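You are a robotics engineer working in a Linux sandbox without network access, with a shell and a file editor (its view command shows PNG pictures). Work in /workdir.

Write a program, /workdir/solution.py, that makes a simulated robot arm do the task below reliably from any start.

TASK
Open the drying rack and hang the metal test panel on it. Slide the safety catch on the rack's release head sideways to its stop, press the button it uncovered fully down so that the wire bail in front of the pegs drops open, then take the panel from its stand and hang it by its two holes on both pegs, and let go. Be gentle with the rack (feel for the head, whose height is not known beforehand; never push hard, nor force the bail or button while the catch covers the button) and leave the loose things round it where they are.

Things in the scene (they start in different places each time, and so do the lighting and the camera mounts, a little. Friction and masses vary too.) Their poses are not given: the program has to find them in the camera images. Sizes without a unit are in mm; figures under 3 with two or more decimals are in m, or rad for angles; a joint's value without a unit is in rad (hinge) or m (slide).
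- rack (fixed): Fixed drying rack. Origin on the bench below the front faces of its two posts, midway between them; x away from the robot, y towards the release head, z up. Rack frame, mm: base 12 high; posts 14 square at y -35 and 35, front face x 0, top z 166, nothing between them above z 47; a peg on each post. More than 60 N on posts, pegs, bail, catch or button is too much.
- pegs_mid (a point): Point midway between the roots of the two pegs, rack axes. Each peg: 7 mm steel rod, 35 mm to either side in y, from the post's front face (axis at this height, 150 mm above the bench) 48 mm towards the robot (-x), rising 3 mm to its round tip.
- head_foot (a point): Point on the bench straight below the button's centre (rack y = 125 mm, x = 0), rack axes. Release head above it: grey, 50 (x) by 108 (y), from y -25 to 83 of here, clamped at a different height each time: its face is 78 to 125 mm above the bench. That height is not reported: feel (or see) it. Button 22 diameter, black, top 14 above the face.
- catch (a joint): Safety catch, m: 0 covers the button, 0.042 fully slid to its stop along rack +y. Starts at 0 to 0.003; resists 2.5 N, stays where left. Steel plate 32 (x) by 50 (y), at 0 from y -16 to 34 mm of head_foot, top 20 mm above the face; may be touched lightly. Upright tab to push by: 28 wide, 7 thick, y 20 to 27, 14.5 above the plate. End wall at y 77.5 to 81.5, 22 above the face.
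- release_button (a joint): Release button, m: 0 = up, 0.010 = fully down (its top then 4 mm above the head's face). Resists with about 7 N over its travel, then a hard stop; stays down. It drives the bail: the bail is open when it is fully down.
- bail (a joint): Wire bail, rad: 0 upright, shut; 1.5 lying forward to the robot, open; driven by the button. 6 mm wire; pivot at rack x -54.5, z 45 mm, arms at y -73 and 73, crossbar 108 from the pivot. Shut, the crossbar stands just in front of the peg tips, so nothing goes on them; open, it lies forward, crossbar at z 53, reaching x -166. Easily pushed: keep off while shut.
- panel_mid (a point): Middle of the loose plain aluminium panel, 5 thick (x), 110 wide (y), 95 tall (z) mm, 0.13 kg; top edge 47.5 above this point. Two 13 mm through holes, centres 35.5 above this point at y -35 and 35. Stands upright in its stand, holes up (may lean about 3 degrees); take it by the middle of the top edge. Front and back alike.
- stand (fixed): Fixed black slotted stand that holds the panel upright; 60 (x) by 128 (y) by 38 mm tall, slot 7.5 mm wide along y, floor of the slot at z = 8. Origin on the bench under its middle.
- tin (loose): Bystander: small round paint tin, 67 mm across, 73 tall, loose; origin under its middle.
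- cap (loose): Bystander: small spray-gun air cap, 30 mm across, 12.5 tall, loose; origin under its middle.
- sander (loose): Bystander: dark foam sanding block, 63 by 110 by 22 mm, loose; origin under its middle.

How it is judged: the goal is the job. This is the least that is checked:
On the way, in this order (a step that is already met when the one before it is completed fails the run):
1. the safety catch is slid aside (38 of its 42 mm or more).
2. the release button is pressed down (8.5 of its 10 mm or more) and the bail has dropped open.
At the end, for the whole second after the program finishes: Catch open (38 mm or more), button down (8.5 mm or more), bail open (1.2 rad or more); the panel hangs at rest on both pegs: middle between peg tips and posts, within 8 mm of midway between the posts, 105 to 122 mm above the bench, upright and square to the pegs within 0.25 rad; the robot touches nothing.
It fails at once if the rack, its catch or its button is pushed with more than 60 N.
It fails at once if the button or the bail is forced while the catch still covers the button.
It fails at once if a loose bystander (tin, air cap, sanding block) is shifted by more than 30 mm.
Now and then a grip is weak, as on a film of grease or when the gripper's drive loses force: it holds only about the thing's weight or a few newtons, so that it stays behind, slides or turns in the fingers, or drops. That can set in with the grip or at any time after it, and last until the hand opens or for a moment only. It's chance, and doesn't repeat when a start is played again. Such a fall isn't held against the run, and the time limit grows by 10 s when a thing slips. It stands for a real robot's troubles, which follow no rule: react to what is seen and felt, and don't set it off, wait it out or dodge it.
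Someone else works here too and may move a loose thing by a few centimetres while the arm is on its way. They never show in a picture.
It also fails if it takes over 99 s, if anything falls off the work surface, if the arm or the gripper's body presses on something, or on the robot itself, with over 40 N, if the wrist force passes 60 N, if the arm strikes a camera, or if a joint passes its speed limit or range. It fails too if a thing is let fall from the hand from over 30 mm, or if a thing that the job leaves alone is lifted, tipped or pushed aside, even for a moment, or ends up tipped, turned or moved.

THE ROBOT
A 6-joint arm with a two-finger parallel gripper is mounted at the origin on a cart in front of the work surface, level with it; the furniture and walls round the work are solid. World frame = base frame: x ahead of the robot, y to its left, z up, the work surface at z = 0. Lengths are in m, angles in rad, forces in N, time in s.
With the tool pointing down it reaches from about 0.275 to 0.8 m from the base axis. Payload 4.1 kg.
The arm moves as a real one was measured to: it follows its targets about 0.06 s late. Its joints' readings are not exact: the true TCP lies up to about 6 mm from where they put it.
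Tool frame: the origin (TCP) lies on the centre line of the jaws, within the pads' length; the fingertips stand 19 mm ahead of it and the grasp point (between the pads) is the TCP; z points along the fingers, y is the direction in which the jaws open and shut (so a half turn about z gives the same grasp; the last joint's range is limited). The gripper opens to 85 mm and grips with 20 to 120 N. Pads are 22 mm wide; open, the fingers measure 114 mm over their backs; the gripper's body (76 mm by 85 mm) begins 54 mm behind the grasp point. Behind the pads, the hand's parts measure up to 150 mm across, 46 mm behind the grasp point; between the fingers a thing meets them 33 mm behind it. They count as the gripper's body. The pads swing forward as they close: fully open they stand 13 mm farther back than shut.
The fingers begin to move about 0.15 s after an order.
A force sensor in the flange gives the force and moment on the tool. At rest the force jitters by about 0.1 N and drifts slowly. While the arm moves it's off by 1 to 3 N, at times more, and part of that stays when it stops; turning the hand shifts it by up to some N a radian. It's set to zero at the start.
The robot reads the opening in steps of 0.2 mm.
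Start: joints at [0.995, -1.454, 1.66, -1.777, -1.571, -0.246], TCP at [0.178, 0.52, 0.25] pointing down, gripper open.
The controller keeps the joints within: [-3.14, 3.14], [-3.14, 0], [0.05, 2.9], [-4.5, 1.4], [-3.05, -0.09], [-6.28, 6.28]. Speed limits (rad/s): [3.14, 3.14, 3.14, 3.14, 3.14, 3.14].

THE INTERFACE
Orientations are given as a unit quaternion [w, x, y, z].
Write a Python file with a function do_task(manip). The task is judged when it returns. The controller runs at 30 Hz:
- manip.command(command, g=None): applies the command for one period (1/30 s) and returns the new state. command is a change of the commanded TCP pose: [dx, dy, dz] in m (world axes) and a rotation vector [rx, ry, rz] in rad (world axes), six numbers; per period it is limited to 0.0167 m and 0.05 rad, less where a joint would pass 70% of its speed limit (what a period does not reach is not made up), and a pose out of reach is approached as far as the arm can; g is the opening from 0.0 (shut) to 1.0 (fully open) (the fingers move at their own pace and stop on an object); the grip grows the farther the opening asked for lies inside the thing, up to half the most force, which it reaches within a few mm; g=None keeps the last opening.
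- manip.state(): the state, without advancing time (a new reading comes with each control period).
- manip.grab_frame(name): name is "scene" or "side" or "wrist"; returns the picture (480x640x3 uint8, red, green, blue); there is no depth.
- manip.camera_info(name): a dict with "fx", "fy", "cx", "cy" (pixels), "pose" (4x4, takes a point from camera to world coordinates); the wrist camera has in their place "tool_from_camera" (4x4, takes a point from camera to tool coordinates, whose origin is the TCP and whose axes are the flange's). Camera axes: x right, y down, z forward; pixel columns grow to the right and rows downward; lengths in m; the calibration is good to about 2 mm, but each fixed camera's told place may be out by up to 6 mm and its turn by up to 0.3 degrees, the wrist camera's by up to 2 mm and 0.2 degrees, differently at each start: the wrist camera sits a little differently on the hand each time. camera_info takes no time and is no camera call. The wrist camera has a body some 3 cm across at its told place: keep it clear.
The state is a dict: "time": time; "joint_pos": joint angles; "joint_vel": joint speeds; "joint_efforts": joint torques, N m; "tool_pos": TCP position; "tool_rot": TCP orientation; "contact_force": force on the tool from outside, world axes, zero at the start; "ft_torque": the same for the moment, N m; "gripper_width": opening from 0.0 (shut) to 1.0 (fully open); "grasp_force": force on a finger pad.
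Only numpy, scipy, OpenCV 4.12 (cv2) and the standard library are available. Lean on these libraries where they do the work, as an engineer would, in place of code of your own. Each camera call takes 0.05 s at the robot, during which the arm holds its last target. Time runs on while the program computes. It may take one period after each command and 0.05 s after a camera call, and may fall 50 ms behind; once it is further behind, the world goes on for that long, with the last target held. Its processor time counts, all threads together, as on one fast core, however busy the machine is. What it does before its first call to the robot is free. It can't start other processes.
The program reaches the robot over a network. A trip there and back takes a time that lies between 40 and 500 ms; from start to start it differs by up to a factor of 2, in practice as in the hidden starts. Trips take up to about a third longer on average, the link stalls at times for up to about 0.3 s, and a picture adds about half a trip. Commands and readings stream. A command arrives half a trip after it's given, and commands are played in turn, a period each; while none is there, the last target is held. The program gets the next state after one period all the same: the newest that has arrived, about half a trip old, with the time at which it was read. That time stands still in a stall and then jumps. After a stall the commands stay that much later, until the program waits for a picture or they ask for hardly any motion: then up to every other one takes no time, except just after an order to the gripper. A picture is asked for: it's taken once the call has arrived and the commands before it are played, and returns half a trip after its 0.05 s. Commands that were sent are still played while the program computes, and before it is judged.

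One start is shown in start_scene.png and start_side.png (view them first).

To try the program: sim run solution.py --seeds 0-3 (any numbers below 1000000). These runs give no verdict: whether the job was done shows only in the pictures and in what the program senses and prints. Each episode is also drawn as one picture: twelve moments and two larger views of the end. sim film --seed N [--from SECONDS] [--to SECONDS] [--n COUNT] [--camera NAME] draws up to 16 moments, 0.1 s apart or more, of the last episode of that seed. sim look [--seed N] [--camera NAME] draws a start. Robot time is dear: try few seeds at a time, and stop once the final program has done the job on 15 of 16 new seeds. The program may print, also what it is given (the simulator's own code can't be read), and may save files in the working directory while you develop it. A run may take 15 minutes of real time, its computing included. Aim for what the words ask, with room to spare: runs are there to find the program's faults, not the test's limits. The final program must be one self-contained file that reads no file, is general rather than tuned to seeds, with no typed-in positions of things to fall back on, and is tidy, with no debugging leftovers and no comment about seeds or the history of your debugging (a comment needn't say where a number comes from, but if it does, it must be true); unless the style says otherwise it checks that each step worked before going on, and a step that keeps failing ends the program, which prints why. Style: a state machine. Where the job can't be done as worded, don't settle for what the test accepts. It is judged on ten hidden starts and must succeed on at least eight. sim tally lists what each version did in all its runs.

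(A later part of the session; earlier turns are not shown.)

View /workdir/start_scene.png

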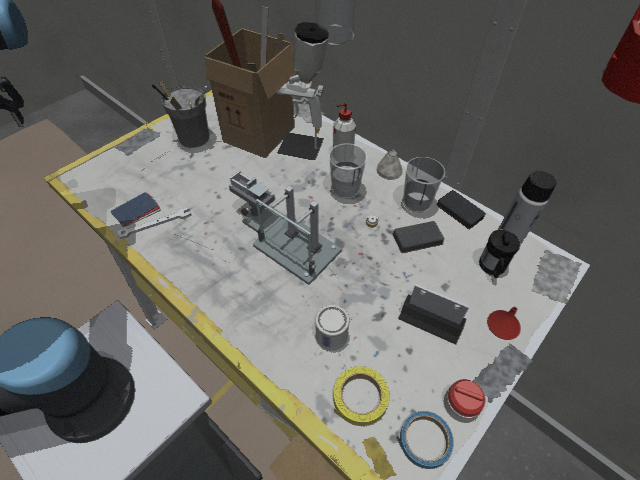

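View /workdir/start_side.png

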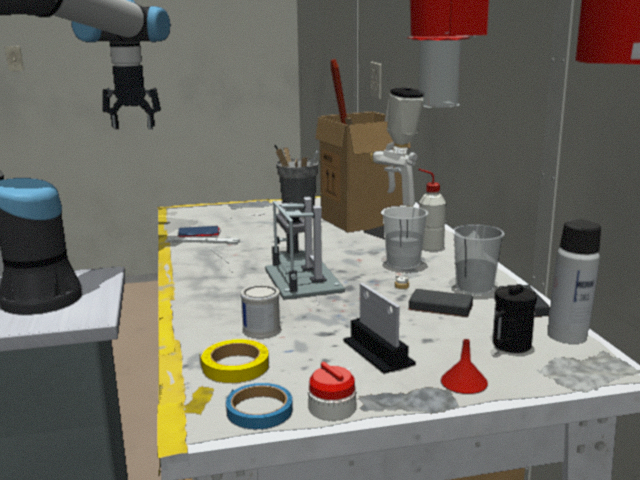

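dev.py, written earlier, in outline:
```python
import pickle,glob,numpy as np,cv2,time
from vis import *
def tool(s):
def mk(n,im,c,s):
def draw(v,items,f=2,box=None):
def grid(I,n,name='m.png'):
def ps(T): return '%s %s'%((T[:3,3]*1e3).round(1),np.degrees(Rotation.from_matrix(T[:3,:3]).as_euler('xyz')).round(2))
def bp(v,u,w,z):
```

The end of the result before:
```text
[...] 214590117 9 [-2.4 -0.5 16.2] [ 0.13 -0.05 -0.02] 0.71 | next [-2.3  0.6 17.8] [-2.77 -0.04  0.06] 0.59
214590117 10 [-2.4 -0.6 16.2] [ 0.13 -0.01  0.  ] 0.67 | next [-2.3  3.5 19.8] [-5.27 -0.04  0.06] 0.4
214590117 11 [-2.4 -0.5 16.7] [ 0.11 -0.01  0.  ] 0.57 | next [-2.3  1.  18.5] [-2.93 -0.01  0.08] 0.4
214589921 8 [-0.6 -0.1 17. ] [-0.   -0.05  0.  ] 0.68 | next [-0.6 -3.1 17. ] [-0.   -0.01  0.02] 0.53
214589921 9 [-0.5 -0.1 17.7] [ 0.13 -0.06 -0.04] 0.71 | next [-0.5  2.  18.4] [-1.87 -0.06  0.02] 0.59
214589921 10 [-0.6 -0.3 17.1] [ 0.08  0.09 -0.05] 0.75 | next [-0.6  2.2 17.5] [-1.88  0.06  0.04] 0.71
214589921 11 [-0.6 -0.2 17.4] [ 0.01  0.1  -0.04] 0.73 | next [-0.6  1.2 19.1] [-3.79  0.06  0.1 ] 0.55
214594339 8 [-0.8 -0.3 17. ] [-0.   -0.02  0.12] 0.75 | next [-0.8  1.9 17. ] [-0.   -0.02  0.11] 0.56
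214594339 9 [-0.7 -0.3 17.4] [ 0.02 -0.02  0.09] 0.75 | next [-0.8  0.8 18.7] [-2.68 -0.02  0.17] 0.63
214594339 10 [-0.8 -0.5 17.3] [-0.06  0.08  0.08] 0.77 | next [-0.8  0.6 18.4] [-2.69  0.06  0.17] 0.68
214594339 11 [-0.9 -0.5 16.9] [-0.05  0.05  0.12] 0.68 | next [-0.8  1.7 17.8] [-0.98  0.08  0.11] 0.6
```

```bash
cd /workdir; sed -i '/PROBE(self)$/d' job.py; cat vis.py arm.py job.py rec.py > try.py; sim run try.py --seeds 5-12 | grep -vE "s\] (head's|catch at|bail open)|printed"
```

```text
seed 5: ran (42.62 s, 2.08 s of it while the program computed)
  peaks (forces smoothed over 0.04 s; joint_speed as a share of its limit): {'wrist_N': 16.01, 'joint_speed': 0.26}
      0.1 survey [553.  -12.9   0. ] [ 0.   0.  -4.7] 0.47 [ 504.8 -385.9    0. ] [0.  0.  6.4] 0.57
      5.7 inspect [0. 0. 0.] [-0.2  0.2  0.6] -2.05 [555.9  -2.8   0. ] [ 0.   0.  -4.6] 0.47 [ -0.03 125.14  93.66] 0.51
      12.1 felt 1.0 2.41
      16.6 slide 1.0 [ 0.03 48.7  43.96]
      17.5 catch 40.91 0.69
    [ 20.8 s] button down by 10.1 mm
      22.6 bail [0.01 0.62] [0.5 0.  0. ] [0.  0.  0.3] 0.49
      26.0 stand [0.8 5.3 0. ] [0. 0. 0.] 0.42 [  0.2  -0.1 103. ] [ 0.2 -0.4  0. ] 0.57
      29.7 gripped [-0.4 -0.5 16.9] [ 0. -0.  0.] 0.76 4.22 59.52
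      30.6 see [ 0. -0. -0.] [-0.1 -0.  -0. ] 0.79 [ 0. -0. -0.] [-0.1 -0.  -0. ] 0.79 4.22 59.19
      34.2 see [-0.  -0.1 -0.5] [ 0.   0.1 -0.1] 0.8 [-0.  -0.1 -0.6] [ 0.   0.1 -0. ] 0.8 4.22 59.17
      37.7 thread 0.0 [ 0.67 -0.24 -0.21]
      39.1 see [ 0.  -0.1 -0. ] [ 0.   0.2 -0.1] 0.67 [-0.  -0.1 -0.3] [ 0.   0.1 -0. ] 0.66 4.22 60.24
      39.1 seat 1.0 [-19.9   0.1 159.9] [-0.  0. -0.]
      41.2 hung [-20.4   0.4 160. ] [0.1 1.3 0. ] 0.64
    [ 41.2 s] done: the panel hangs 20 mm from the posts, +0.4 mm off their middle
    data/run_214689405.pk
seed 6: ran (46.44 s, 2.67 s of it while the program computed)
  peaks (forces smoothed over 0.04 s; joint_speed as a share of its limit): {'wrist_N': 25.17, 'joint_speed': 0.28}
      0.1 survey [541.2 -52.5   0. ] [ 0.   0.  -1.2] 0.4 [ 530.4 -333.6    0. ] [  0.    0.  -17.7] 0.45
      5.5 inspect [0. 0. 0.] [-0.3  0.3  0.7] -4.42 [536.9 -50.5   0. ] [ 0.  0. -2.] 0.44 [  0.76 122.81  95.46] 0.49
      9.8 felt 1.0 10.55
    [  9.8 s] head not felt where it was seen (+10.6 mm): back to inspect_rack
      13.1 inspect [0. 0. 0.] [-0.1 -0.  -0. ] 0.47 [537.3 -50.7   0. ] [ 0.   0.  -2.4] 0.44 [  0.54 124.73 106.77] 0.51
      18.7 felt 1.0 -0.14
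      23.4 slide 1.0 [ 0.03 50.46 43.96]
      24.2 catch 41.18 0.64
    [ 27.0 s] button down by 10.1 mm
      28.8 bail [0.02 0.51] [ 0.8 -0.   0. ] [0. 0. 0.] 0.45
      31.3 stand [-2.7  1.2  0. ] [ 0.  0. -0.] 0.41 [ -0.   -0.7 103.1] [ 0.4 -0.3  0.1] 0.62
      34.7 gripped [-0.3 -0.1 16.9] [ 0.  -0.   0.1] 0.69 4.22 60.04
      35.5 see [0.1 0.  0.1] [ 0.1 -0.  -0. ] 0.8 [0.1 0.  0.1] [ 0.1 -0.  -0. ] 0.8 4.22 59.68
      38.7 see [ 0.1 -0.1  0.5] [-0.   0.2 -0. ] 0.73 [-0.1 -0.1 -0.3] [-0.   0.1 -0. ] 0.73 4.22 59.66
      41.7 thread 0.0 [0.62 0.26 0.12]
      42.9 see [ 0.1 -0.   0.7] [-0.1  0.2 -0.1] 0.63 [-0.1 -0.1  0.1] [-1.   0.1 -0. ] 0.64 4.22 60.68
      42.9 seat 1.0 [-19.9  -0.  160.7] [-0.  0. -0.]
      45.0 hung [-20.2   0.2 160.4] [-0.   1.2  0.1] 0.69
    [ 45.0 s] done: the panel hangs 20 mm from the posts, +0.2 mm off their middle
    data/run_214692866.pk
seed 7: ran (48.3 s, 2.19 s of it while the program computed)
  peaks (forces smoothed over 0.04 s; joint_speed as a share of its limit): {'wrist_N': 17.38, 'joint_speed': 0.26}
      0.2 survey [541.2   0.1   0. ] [ 0.   0.  -6.3] 0.5 [ 560.1 -326.4    0. ] [ 0.   0.  -7.8] 0.52
      5.7 inspect [0. 0. 0.] [-0.2  0.3  0.8] -3.27 [542.2   4.7   0. ] [ 0.   0.  -5.9] 0.47 [ -0.   124.45  75.42] 0.54
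      15.6 felt 1.0 0.47
      21.2 slide 1.0 [ 0.04 50.88 43.94]
      22.1 catch 41.59 0.73
    [ 25.6 s] button down by 10.1 mm
      27.6 bail [0.03 0.64] [ 0.4 -0.2  0. ] [0.  0.  0.2] 0.46
      30.7 stand [5.1 5.5 0. ] [0.  0.  0.4] 0.46 [  0.   -0.1 103. ] [ 0.2 -0.3 -0. ] 0.56
      34.6 gripped [-1.5 -0.6 16.9] [0.  0.  0.1] 0.69 4.22 60.27
      35.5 see [ 0.1 -0.   0.3] [ 0.2 -0.  -0. ] 0.74 [ 0.1 -0.   0.3] [ 0.2 -0.  -0. ] 0.74 4.22 60.2
      39.1 see [ 0.1 -0.1  0.6] [ 0.1  0.  -0. ] 0.7 [-0.  -0.2 -0.3] [ 0.2  0.  -0. ] 0.69 4.22 60.31
      43.0 thread 0.0 [ 0.25 -0.13 -0.46]
      44.7 see [ 0.1 -0.   0.8] [ 0.3  0.1 -0. ] 0.58 [-0.  -0.1 -0.2] [ 0.3  0.  -0. ] 0.58 4.22 61.64
      44.7 seat 1.0 [-19.9   0.  160.6] [ 0.1 -0.  -0. ]
      46.9 hung [-20.6   0.3 160.1] [0.1 1.7 0.2] 0.64
    [ 46.9 s] done: the panel hangs 21 mm from the posts, +0.3 mm off their middle
    data/run_214693390.pk
seed 8: ran (45.95 s, 2.15 s of it while the program computed)
  peaks (forces smoothed over 0.04 s; joint_speed as a share of its limit): {'wrist_N': 19.75, 'joint_speed': 0.32}
      0.2 survey [524.1   4.1   0. ] [0. 0. 7.] 0.47 [ 534.9 -383.     0. ] [  0.    0.  -10.5] 0.54
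      6.0 inspect [0. 0. 0.] [-0.2  0.2  0.5] -3.27 [519.8  12.9   0. ] [0. 0. 7.] 0.4 [  1.08 124.68  95.11] 0.54
      13.2 felt 1.0 1.02
      18.9 slide 1.0 [ 0.02 50.81 43.92]
      19.8 catch 41.24 0.77
    [ 23.1 s] button down by 10.1 mm
      25.0 bail [0.22 0.37] [ 1.5 -0.3  0. ] [0.  0.  0.1] 0.47
      28.4 stand [-5.1  4.6  0. ] [0.  0.  0.7] 0.39 [ -0.5  -0.4 102.9] [ 0.1 -0.1 -0.1] 0.59
      32.4 gripped [-1.7 -0.2 16.9] [ 0.  -0.  -0.2] 0.73 4.22 59.53
      33.3 see [0.1 0.  0.4] [-0. -0. -0.] 0.71 [0.1 0.  0.4] [-0. -0. -0.] 0.71 4.22 59.29
      37.0 see [ 0.2 -0.   0.8] [-0.   0.1  0. ] 0.79 [ 0.1 -0.1  0.4] [-0.  0.  0.] 0.79 4.22 59.24
      41.1 thread 0.0 [-0.07  0.31 -0.15]
      42.4 see [ 0.2 -0.   1.1] [-0.   0.1  0. ] 0.7 [ 0.1 -0.1  0.4] [-0.  0.  0.] 0.69 4.22 60.41
      42.4 seat 1.0 [-19.8  -0.  161. ] [-0. -0.  0.]
      44.5 hung [-20.6   0.1 160.1] [-0.   1.8  0.1] 0.6
    [ 44.5 s] done: the panel hangs 21 mm from the posts, +0.1 mm off their middle
    data/run_214690913.pk
seed 9: ran (42.08 s, 2.14 s of it while the program computed)
  peaks (forces smoothed over 0.04 s; joint_speed as a share of its limit): {'wrist_N': 16.42, 'joint_speed': 0.3}
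      0.1 survey [560.1 -55.5   0. ] [0.  0.  6.6] 0.48 [ 569.6 -384.7    0. ] [ 0.   0.  -0.2] 0.5
      6.0 inspect [0. 0. 0.] [-0.2 -0.   0.7] -3.34 [560.5 -56.4   0. ] [0.  0.  6.8] 0.39 [  0.29 124.78 115.89] 0.44
      11.3 felt 1.0 0.07
      16.4 slide 1.0 [ 0.04 50.5  43.98]
      17.3 catch 41.41 0.56
    [ 20.8 s] button down by 10.1 mm
      22.6 bail [0.06 0.44] [ 0.1 -0.1  0. ] [ 0.   0.  -0.1] 0.45
      25.7 stand [5.7 1.2 0. ] [ 0.  0. -0.] 0.48 [  0.2  -0.8 103. ] [ 0.3 -0.4 -0. ] 0.65
      29.5 gripped [-0.2 -0.2 16.9] [ 0. -0.  0.] 0.77 4.22 60.06
      30.4 see [0.1 0.  0. ] [ 0.1 -0.  -0. ] 0.83 [ 0.  -0.  -0.4] [ 0.1 -0.  -0. ] 0.83 4.22 59.81
      33.7 see [ 0.1  0.1 -4. ] [ 0.5  0.1 -0. ] 0.7 [ 0.1  0.2 -4.5] [ 0.9  0.1 -0. ] 0.7 3.89 63.11
      37.4 thread 0.0 [0.09 0.32 0.29]
      38.6 see [ 0.1  0.2 -3.9] [ 0.5  0.2 -0.1] 0.64 [ 0.1  0.2 -4.5] [ 0.9  0.1 -0. ] 0.63 3.89 64.33
      38.6 seat 1.0 [-19.9   0.  160.8] [-0.1  0.  -0. ]
      40.7 hung [-20.2   0.2 160.1] [-0.   1.3  0.1] 0.7
    [ 40.7 s] done: the panel hangs 20 mm from the posts, +0.2 mm off their middle
    data/run_214719142.pk
seed 10: ran (43.73 s, 2.12 s of it while the program computed)
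  peaks (forces smoothed over 0.04 s; joint_speed as a share of its limit): {'wrist_N': 14.8, 'joint_speed': 0.25}
      0.1 survey [572.2 -63.1   0. ] [ 0.   0.  -7.8] 0.49 [ 570.8 -351.9    0. ] [ 0.   0.  12.8] 0.53
      5.8 inspect [0. 0. 0.] [-0.3  0.2  0.7] -2.17 [564.8 -66.5   0. ] [ 0.   0.  -7.8] 0.4 [ -0.64 126.33 107.46] 0.49
      11.4 felt 1.0 1.73
      16.6 slide 1.0 [ 0.01 51.53 43.95]
      17.4 catch 41.15 0.59
    [ 20.9 s] button down by 10.1 mm
      22.8 bail [0.02 0.5 ] [0.5 0.4 0. ] [0.  0.  0.4] 0.4
      25.7 stand [-3.4 -0.4  0. ] [0.  0.  0.6] 0.39 [ -0.3   0.3 102.8] [0.6 0.  0. ] 0.66
      29.5 gripped [-2.1 -0.4 16.9] [0.  0.  0.1] 0.8 4.22 60.53
      31.7 see [ 0.  -0.  -0.3] [ 0.1 -0.  -0. ] 0.76 [ 0.  -0.  -0.3] [ 0.1 -0.  -0. ] 0.76 4.22 60.31
      35.1 see [-0.  -0.2 -0.7] [ 0.1  0.1 -0. ] 0.68 [-0.  -0.2 -0.3] [-0.9  0.1  0. ] 0.7 4.22 60.63
      38.6 thread 0.0 [ 0.25 -0.22  0.07]
      40.2 see [-0.  -0.1 -0.4] [ 0.2  0.1 -0.1] 0.56 [-0.1 -0.2 -0.9] [ 0.2  0.1 -0. ] 0.56 4.22 61.79
      40.2 seat 1.0 [-19.9   0.1 159.4] [ 0. -0. -0.]
      42.3 hung [-20.6   0.5 160. ] [ 0.1  1.7 -0. ] 0.62
    [ 42.3 s] done: the panel hangs 21 mm from the posts, +0.5 mm off their middle
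    data/run_214718796.pk
seed 11: ran (46.51 s, 2.17 s of it while the program computed)
  peaks (forces smoothed over 0.04 s; joint_speed as a share of its limit): {'wrist_N': 19.71, 'joint_speed': 0.26}
      0.2 survey [503.6 -41.3   0. ] [  0.    0.  -10.5] 0.48 [ 504.4 -315.8    0. ] [ 0.  0. -5.] 0.52
      5.7 inspect [0. 0. 0.] [-0.1  0.2  0.7] -1.78 [508.3 -36.5   0. ] [  0.    0.  -10.5] 0.44 [  0.01 123.68  79.97] 0.49
      14.5 felt 1.0 0.42
      20.4 slide 1.0 [ 0.02 52.74 43.92]
      21.3 catch 42.13 0.82
    [ 24.7 s] button down by 10.1 mm
      26.6 bail [0.05 0.42] [ 0.1 -0.1  0. ] [0. 0. 0.] 0.43
      29.6 stand [6.4 4.5 0. ] [0.  0.  0.1] 0.47 [  0.3   0.8 104. ] [ 0.2 -0.4  0. ] 0.57
      33.5 gripped [-0.4 -0.3 16.9] [ 0.  -0.   0.1] 0.69 4.22 59.81
      34.4 see [0.1 0.  0.8] [ 0.1 -0.  -0.1] 0.81 [0.1 0.  0.8] [ 0.1 -0.  -0.1] 0.81 4.22 59.55
      37.7 see [ 0.2 -0.1  1.1] [ 0.1 -0.  -0.1] 0.75 [ 0.1 -0.1  0.6] [ 0.1 -0.  -0.1] 0.74 4.22 59.52
      41.7 thread 0.0 [ 0.26 -0.45  0.13]
      42.9 see [ 0.2 -0.   1.5] [ 0.1  0.  -0.2] 0.67 [ 0.1 -0.1  0.6] [ 0.1 -0.  -0.1] 0.67 4.22 60.88
      42.9 seat 1.0 [-19.9  -0.  161.5] [ 0. -0. -0.]
      45.1 hung [-20.7  -0.1 160.2] [0.1 1.3 0. ] 0.66
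    [ 45.1 s] done: the panel hangs 21 mm from the posts, -0.1 mm off their middle
    data/run_214722215.pk
seed 12: ran (49.08 s, 2.85 s of it while the program computed)
  peaks (forces smoothed over 0.04 s; joint_speed as a share of its limit): {'wrist_N': 23.4, 'joint_speed': 0.26}
      0.1 survey [518.3   2.8   0. ] [ 0.   0.  -7.4] 0.5 [ 508.4 -320.6    0. ] [  0.    0.  -20.1] 0.64
      5.4 inspect [0. 0. 0.] [-0.4  0.2  0.6] -3.78 [516.1  10.2   0. ] [ 0.  0. -7.] 0.46 [  0.19 124.1  107.52] 0.55
      11.2 felt 1.0 -0.93
      15.6 slide 1.0 [ 0.06 50.5  43.97]
      16.4 catch 41.87 0.79
    [ 19.5 s] button down by 10.1 mm
      21.2 bail [0.02 0.47] [0.8 0.  0. ] [0.  0.  0.1] 0.48
      24.1 stand [-0.9  7.7  0. ] [0.  0.  0.5] 0.41 [  0.2  -0.6 103.2] [ 0.3 -0.3 -0. ] 0.6
      27.7 gripped [-0.9 -0.4 16.9] [0.  0.  0.3] 0.71 4.22 59.79
      28.5 see [ 0.1 -0.  -5. ] [ 0.1  0.  -0. ] 0.82 [ 0.1 -0.  -5. ] [ 0.1  0.  -0. ] 0.82 3.89 63.59
    [ 30.6 s] panel slipped on lifting : back to find_panel
      33.3 stand [-0.2  0.1  0. ] [ 0.   0.  -0.1] 0.41 [ -0.9  -0.8 103.4] [ 0.4 -0.3  0.1] 0.61
      36.8 gripped [-1.1 -0.3 16.9] [0.  0.  0.2] 0.7 4.06 60.65
      37.6 see [ 0.1 -0.1 -0. ] [ 0.2 -0.  -0. ] 0.76 [ 0.1 -0.1 -0. ] [ 0.2 -0.  -0. ] 0.76 4.06 60.53
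      41.0 see [ 0.  -0.2 -0.3] [ 0.1  0.1 -0.1] 0.64 [-0.  -0.2 -0.6] [ 0.1  0.1 -0.1] 0.64 4.06 60.53
      44.3 thread 0.0 [ 0.71 -0.31  0.03]
      45.6 see [ 0.1 -0.1  0.1] [ 0.1  0.1 -0.1] 0.54 [ 0.  -0.2 -0.4] [ 0.1  0.1 -0.1] 0.54 4.06 61.6
      45.6 seat 1.0 [-19.9   0.  160. ] [ 0. -0. -0.]
      47.7 hung [-20.4   0.2 160.2] [ 0.   1.3 -0. ] 0.59
    [ 47.7 s] done: the panel hangs 20 mm from the posts, +0.2 mm off their middle
    data/run_214727135.pk
seed 5 drawn, picture: /workdir/pics/film_27_5.png
seed 6 drawn, picture: /workdir/pics/film_27_6.png
seed 7 drawn, picture: /workdir/pics/film_27_7.png
seed 8 drawn, picture: /workdir/pics/film_27_8.png
seed 9 drawn, picture: /workdir/pics/film_27_9.png
seed 10 drawn, picture: /workdir/pics/film_27_10.png
seed 11 drawn, picture: /workdir/pics/film_27_11.png
seed 12 drawn, picture: /workdir/pics/film_27_12.png
8 run
```

```bash
cd /workdir; cat > t9.py <<'E'
from dev import *
import sys
np.set_printoptions(suppress=True,linewidth=200)
def at(T,x,y,z): return T@pose(np.array([x,y,z])*MM)
def insp(f):
    S,L=pickle.load(open(f,'rb'));V=[mk(*s) for s in S[:4]];M=S[1][2]['tool_from_camera']
    r0=tool(S[3][3])@np.linalg.inv(np.array([[0, 1, 0, 0], [1, 0, 0, 0], [0, 0, -1, 0], [0, 0, 0, 1.0]]));r0=at(r0,40,25,-225)
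    C,dz=hand_error(V[1],V[2],M)
    for i in(1,2,3):V[i].camera=pose((0,0,dz))@tool(S[i][3])@C@M
    starts = [at(r0, x, y, 0) for x in (-12, -6, 0, 6, 12) for y in (-12, -6, 0, 6, 12)]
    rack,s=best_fit(V[3:],RACK+bail_shapes(0),starts,(.01,.01,0,0,0,.05),reaches=(8, 6, 4, 3, 2, 2))
    return S,V,rack,s
if __name__=='__main__':
  I=[]
  for f in sorted(glob.glob('data/run*'))[2:]:
    S,V,rack,s=insp(f)
    out=[]
    for sl,re in(((0.001, 0.001, 0.003, 0, 0, 0),(4,3,2)),((0.002, 0.002, 0.003, 0, 0, 0.005),(6,4,3,2,2))):
        R=[fit(V[1:3],SLIDEWAY+catch_shapes(1.5),at(rack,0,125,z),sl,re) for z in range(72,132,3)]
        R.sort(key=lambda r:-r[1]);b=R[0];o=[r for r in R if abs(r[0]-b[0])[2,3]>.003][0]
        out.append('%s %.2f next %.1f %.2f'%(ps(np.linalg.inv(rack)@b[0]),b[1],o[0][2,3]*1e3,o[1]))
    print(f[-9:],round(s,2),' || '.join(out))
    if '692866' in f or '690913' in f or '693390' in f:
        I+=[draw(V[i],[(b[0],SLIDEWAY+catch_shapes(1.5))],2.6,(640,640)) for i in(1,2)]+[draw(V[3],[(rack,RACK+bail_shapes(0))],2.2,(640,640))]
  grid(I,3)
E
python3 t9.py
```

View /workdir/m.png

```text
589921.pk 0.44 [ -0.5 125.7  84.4] [ 0.  0. -0.] 0.54 next 74.5 0.43 || [ -0.5 125.7  84.4] [0.   0.   0.06] 0.54 next 75.4 0.47
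590117.pk 0.45 [ -0.1 124.1 114.6] [-0.  0.  0.] 0.48 next 103.7 0.35 || [ -0.2 124.1 114.6] [ 0.    0.   -0.07] 0.48 next 103.6 0.35
593698.pk 0.45 [  0.2 125.1  97.2] [-0.  0.  0.] 0.47 next 86.1 0.41 || [  0.1 125.1  97.1] [ 0.    0.   -0.19] 0.49 next 86.3 0.43
594339.pk 0.49 [  0.2 125.  112.3] [-0.  0. -0.] 0.43 next 108.7 0.43 || [  0.1 125.1 112.2] [ 0.    0.   -0.21] 0.44 next 108.8 0.43
689405.pk 0.47 [ -0.  125.1  93.6] [ 0.  0. -0.] 0.51 next 81.8 0.43 || [ -0.  125.2  93.5] [ 0.    0.   -0.08] 0.51 next 81.7 0.43
690913.pk 0.39 [  1.  124.7  95.1] [ 0.  0. -0.] 0.54 next 83.7 0.43 || [  1.  124.7  95.2] [ 0.    0.   -0.08] 0.55 next 83.6 0.42
692866.pk 0.44 [  0.7 122.9  95.4] [-0.  0. -0.] 0.49 next 106.5 0.44 || [  1.5 124.6 106.3] [ 0.    0.   -0.54] 0.51 next 95.5 0.49
693390.pk 0.47 [  0.  124.4  75.1] [0. 0. 0.] 0.54 next 83.8 0.35 || [ -0.  124.4  75.3] [ 0.    0.   -0.13] 0.55 next 83.9 0.35
718796.pk 0.4 [ -0.6 126.3 107.4] [-0.  0.  0.] 0.49 next 97.0 0.41 || [ -0.5 126.4 107.5] [0.   0.   0.15] 0.51 next 96.6 0.41
719142.pk 0.39 [  0.3 124.9 115.4] [-0.  0.  0.] 0.45 next 104.1 0.42 || [  0.1 124.8 115.6] [ 0.    0.   -0.27] 0.46 next 104.1 0.43
722215.pk 0.44 [  0.  123.7  79.8] [-0.  0.  0.] 0.49 next 84.8 0.35 || [  0.  123.7  79.8] [ 0.    0.   -0.03] 0.49 next 84.1 0.44
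727135.pk 0.46 [  0.2 124.1 107.5] [-0.  0. -0.] 0.55 next 100.2 0.40 || [  0.2 124.1 107.6] [ 0.    0.   -0.08] 0.55 next 95.5 0.37
```

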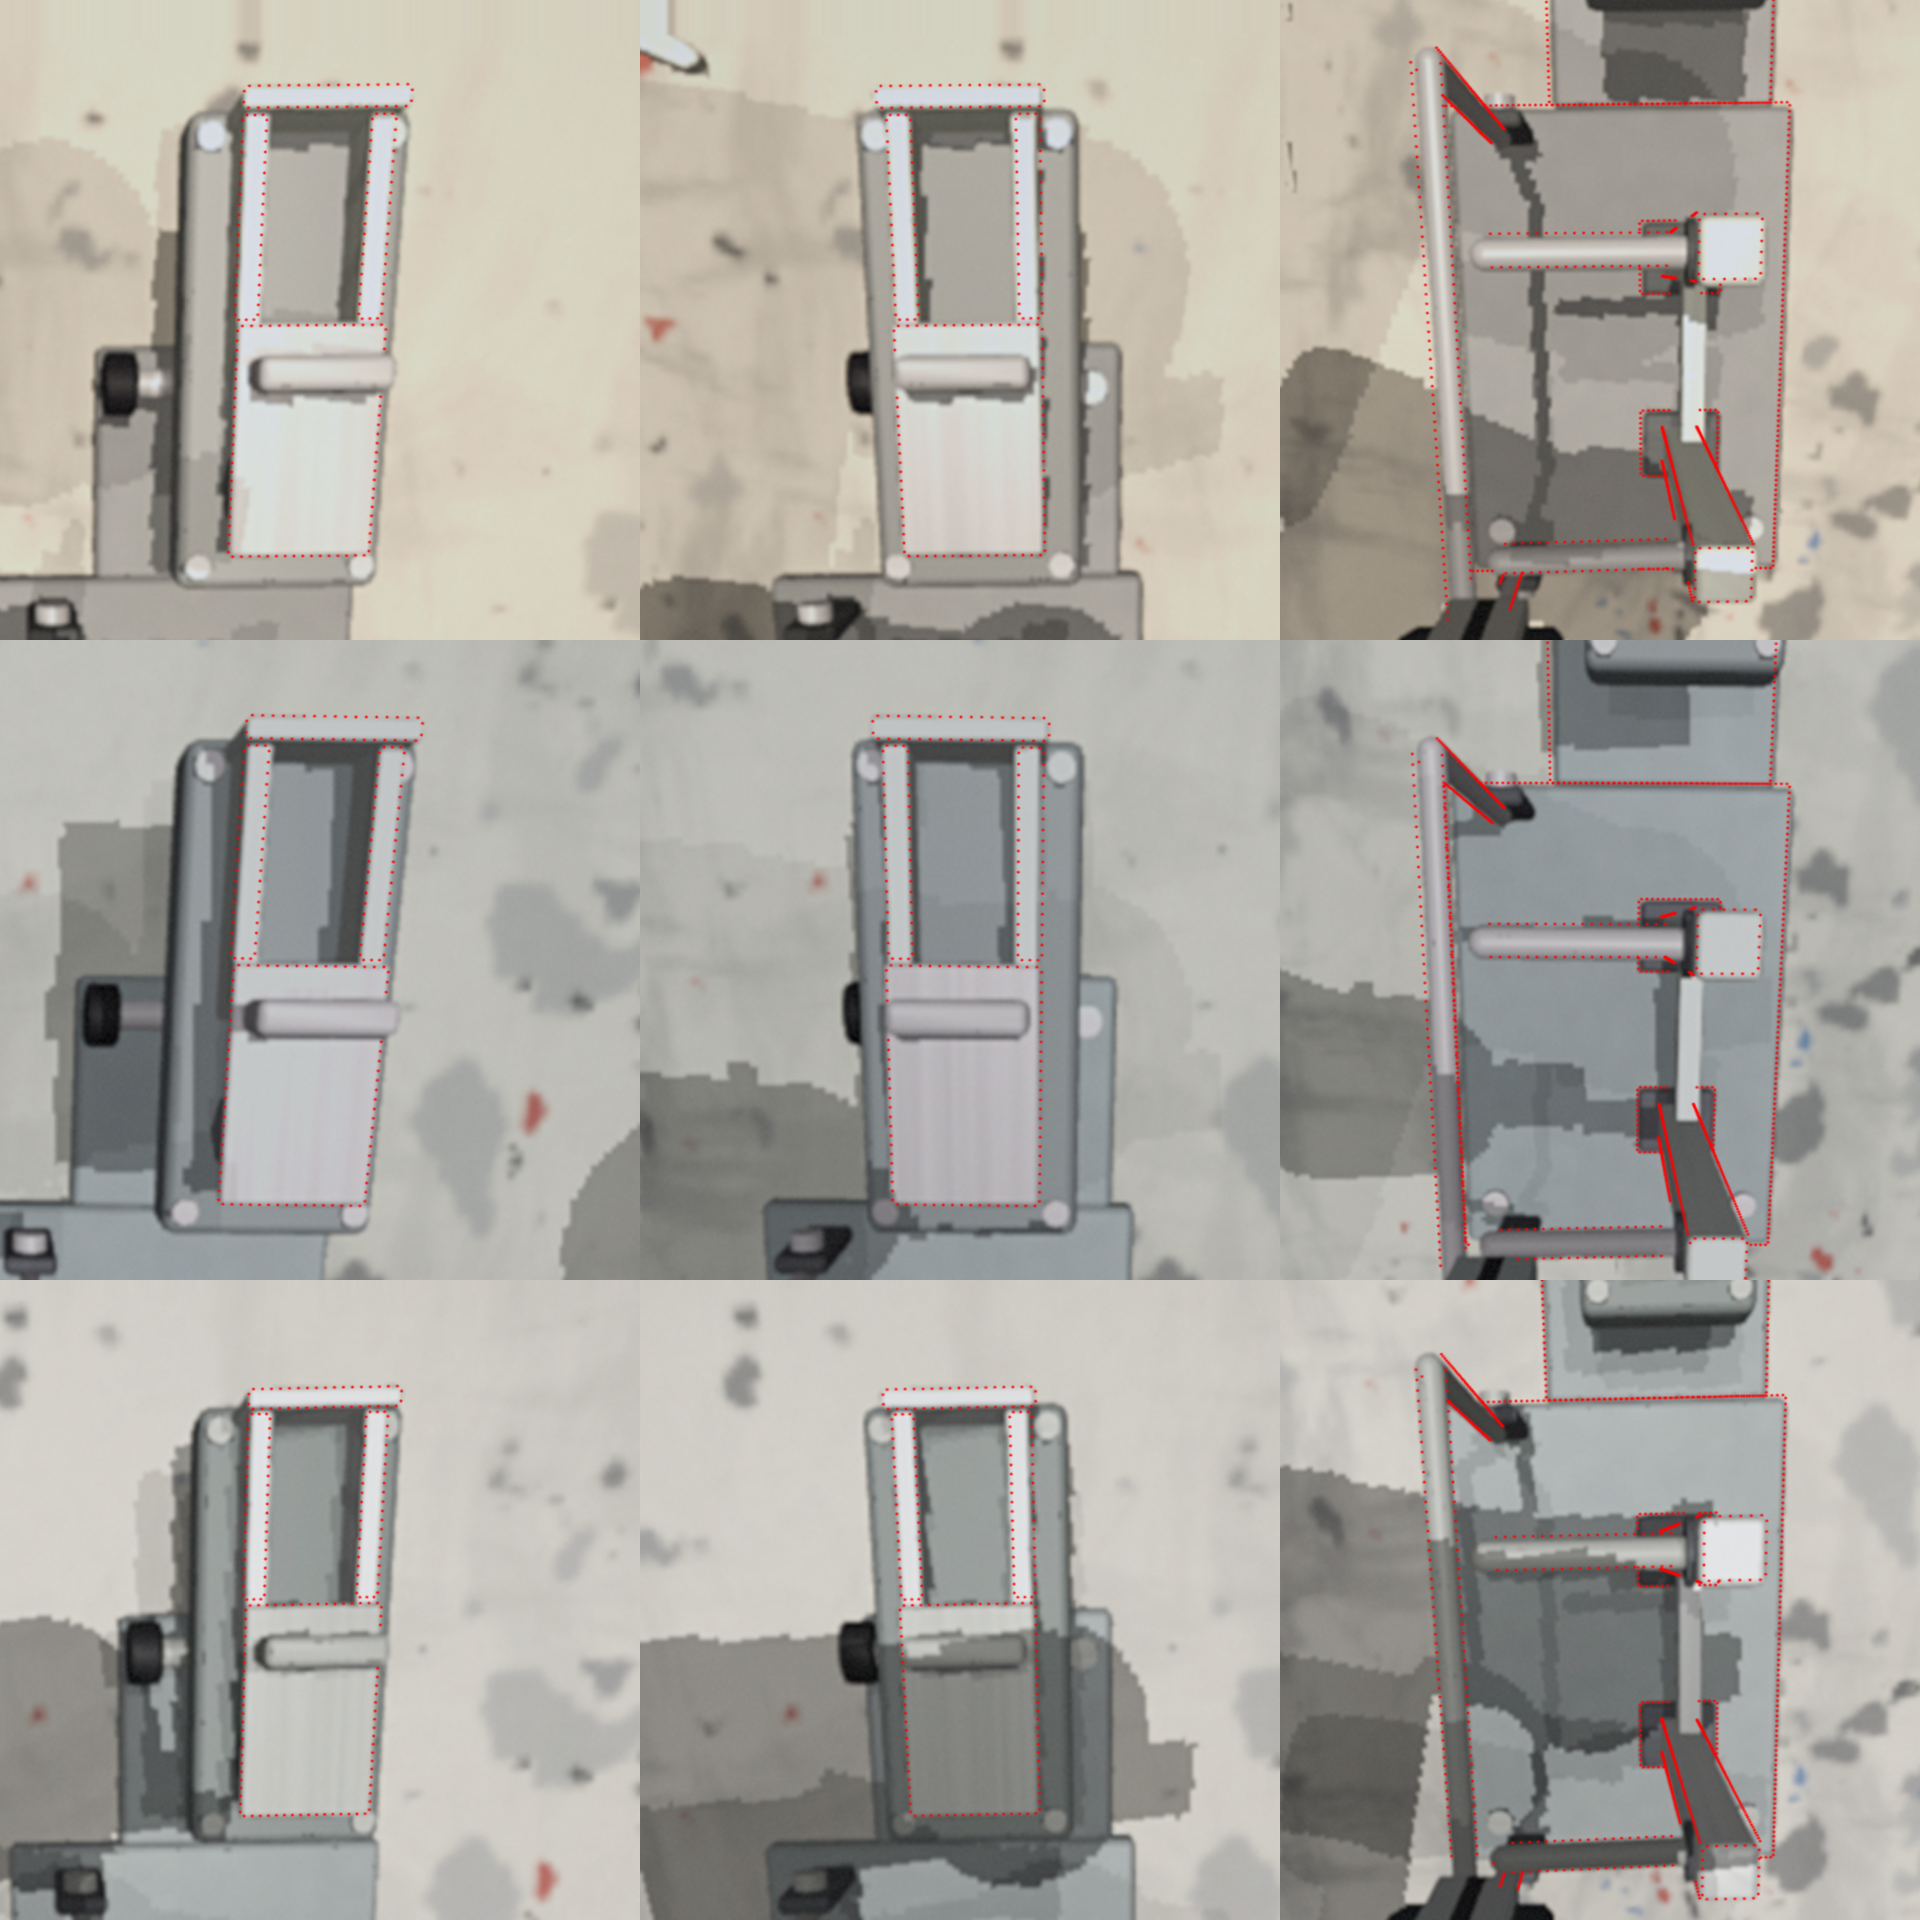

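```bash
cd /workdir; cat > t10.py <<'E'
from t9 import *
D=[]
for f in sorted(glob.glob('data/run*'))[2:]:
    S,V,rack,s=insp(f)
    H,_=best_fit(V[1:3],SLIDEWAY+catch_shapes(1.5),[at(rack,0,125,z) for z in range(72,132,3)],(0.002, 0.002, 0.003, 0, 0, 0.005),reaches=(6,4,3,2,2))
    D.append((V,rack,H))
def model(p):
    ri,ro,rz,w,y0,y1,bw,b0,b1,bz,tw,tz,c=p
    return [Box((-ro,-ri),(37,77.5),(0,rz),'top'),Box((ri,ro),(37,77.5),(0,rz),'top'),Box((-w,w),(y0,y1),(0,22),'top'),Box((-bw,bw),(b0,b1),(-20,bz),'top'),
     Box((-16,16),(c-16,c+34),(17,20),'top'),Box((-tw,tw),(c+20,c+27),(20,tz),'top')]
p=np.array([11,16,16.5,17,77.5,81.5,25,-25,83,-3,14,32,1.5])
sl=(0.002, 0.002, 0.003, 0, 0, 0.005)
def sc(p): return np.mean([fit(V[1:3],model(p),H,sl,(3,2,2))[1] for V,r,H in D])
b=sc(p);print(b)
for it in range(3):
  for k in range(len(p)-1):
    for d in(.5,-.5,1.5,-1.5):
        while True:
            q=p.copy();q[k]+=d;s=sc(q)
            if s>b+.001:p,b=q,s
            else:break
  print(p,b)
for V,rack,H in D:
    R=[fit(V[1:3],model(p),at(rack,0,125,z),sl,(6,4,3,2,2)) for z in range(72,132,3)]
    R.sort(key=lambda r:-r[1]);b=R[0];o=[r for r in R if abs(r[0]-b[0])[2,3]>.003][0]
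    print('%.1f %s %.2f next %.1f %.2f'%(H[2,3]*1e3,ps(np.linalg.inv(rack)@b[0]),b[1],o[0][2,3]*1e3,o[1]))
E
time python3 t10.py
```

```text
0.4710354310895544
[ 10.5  15.5  16.   16.5  77.5  80.5  25.  -25.5  83.   -2.5  14.   32.    1.5] 0.5951366680168059
[ 10.5  15.5  16.5  16.5  77.5  80.5  25.  -25.5  83.   -2.   14.   32.    1.5] 0.6007292798371002
[ 10.5  15.5  17.   16.5  77.5  80.5  25.  -25.5  83.   -1.5  14.   33.5   1.5] 0.605022363841782
84.4 [ -0.4 126.2  84.8] [0.   0.   0.23] 0.60 next 77.4 0.45
114.6 [ -0.2 124.8 115.3] [0.   0.   0.06] 0.57 next 109.5 0.40
97.2 [  0.1 124.9  98.5] [0.   0.   0.07] 0.53 next 87.9 0.38
112.2 [  0.1 124.7 113.5] [0.   0.   0.09] 0.61 next 102.0 0.35
93.5 [ -0.1 124.7  94.7] [0.   0.   0.15] 0.61 next 87.3 0.40
95.1 [  0.9 124.4  96.3] [0.   0.   0.11] 0.59 next 91.2 0.46
106.3 [  1.5 124.3 107.6] [ 0.    0.   -0.34] 0.62 next 102.3 0.42
75.3 [ -0.1 124.5  76.2] [ 0.    0.   -0.03] 0.66 next 79.3 0.41
107.5 [ -0.5 126.2 108.3] [0.   0.   0.18] 0.63 next 97.4 0.37
115.7 [  0.3 124.6 116.4] [0.   0.   0.08] 0.58 next 110.1 0.37
79.8 [  0.1 124.1  79.8] [ 0.    0.   -0.03] 0.61 next 104.5 0.24
107.6 [  0.2 124.5 107.7] [0. 0. 0.] 0.67 next 95.5 0.38

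real	0m15.860s
user	0m15.856s
sys	0m0.489s
```

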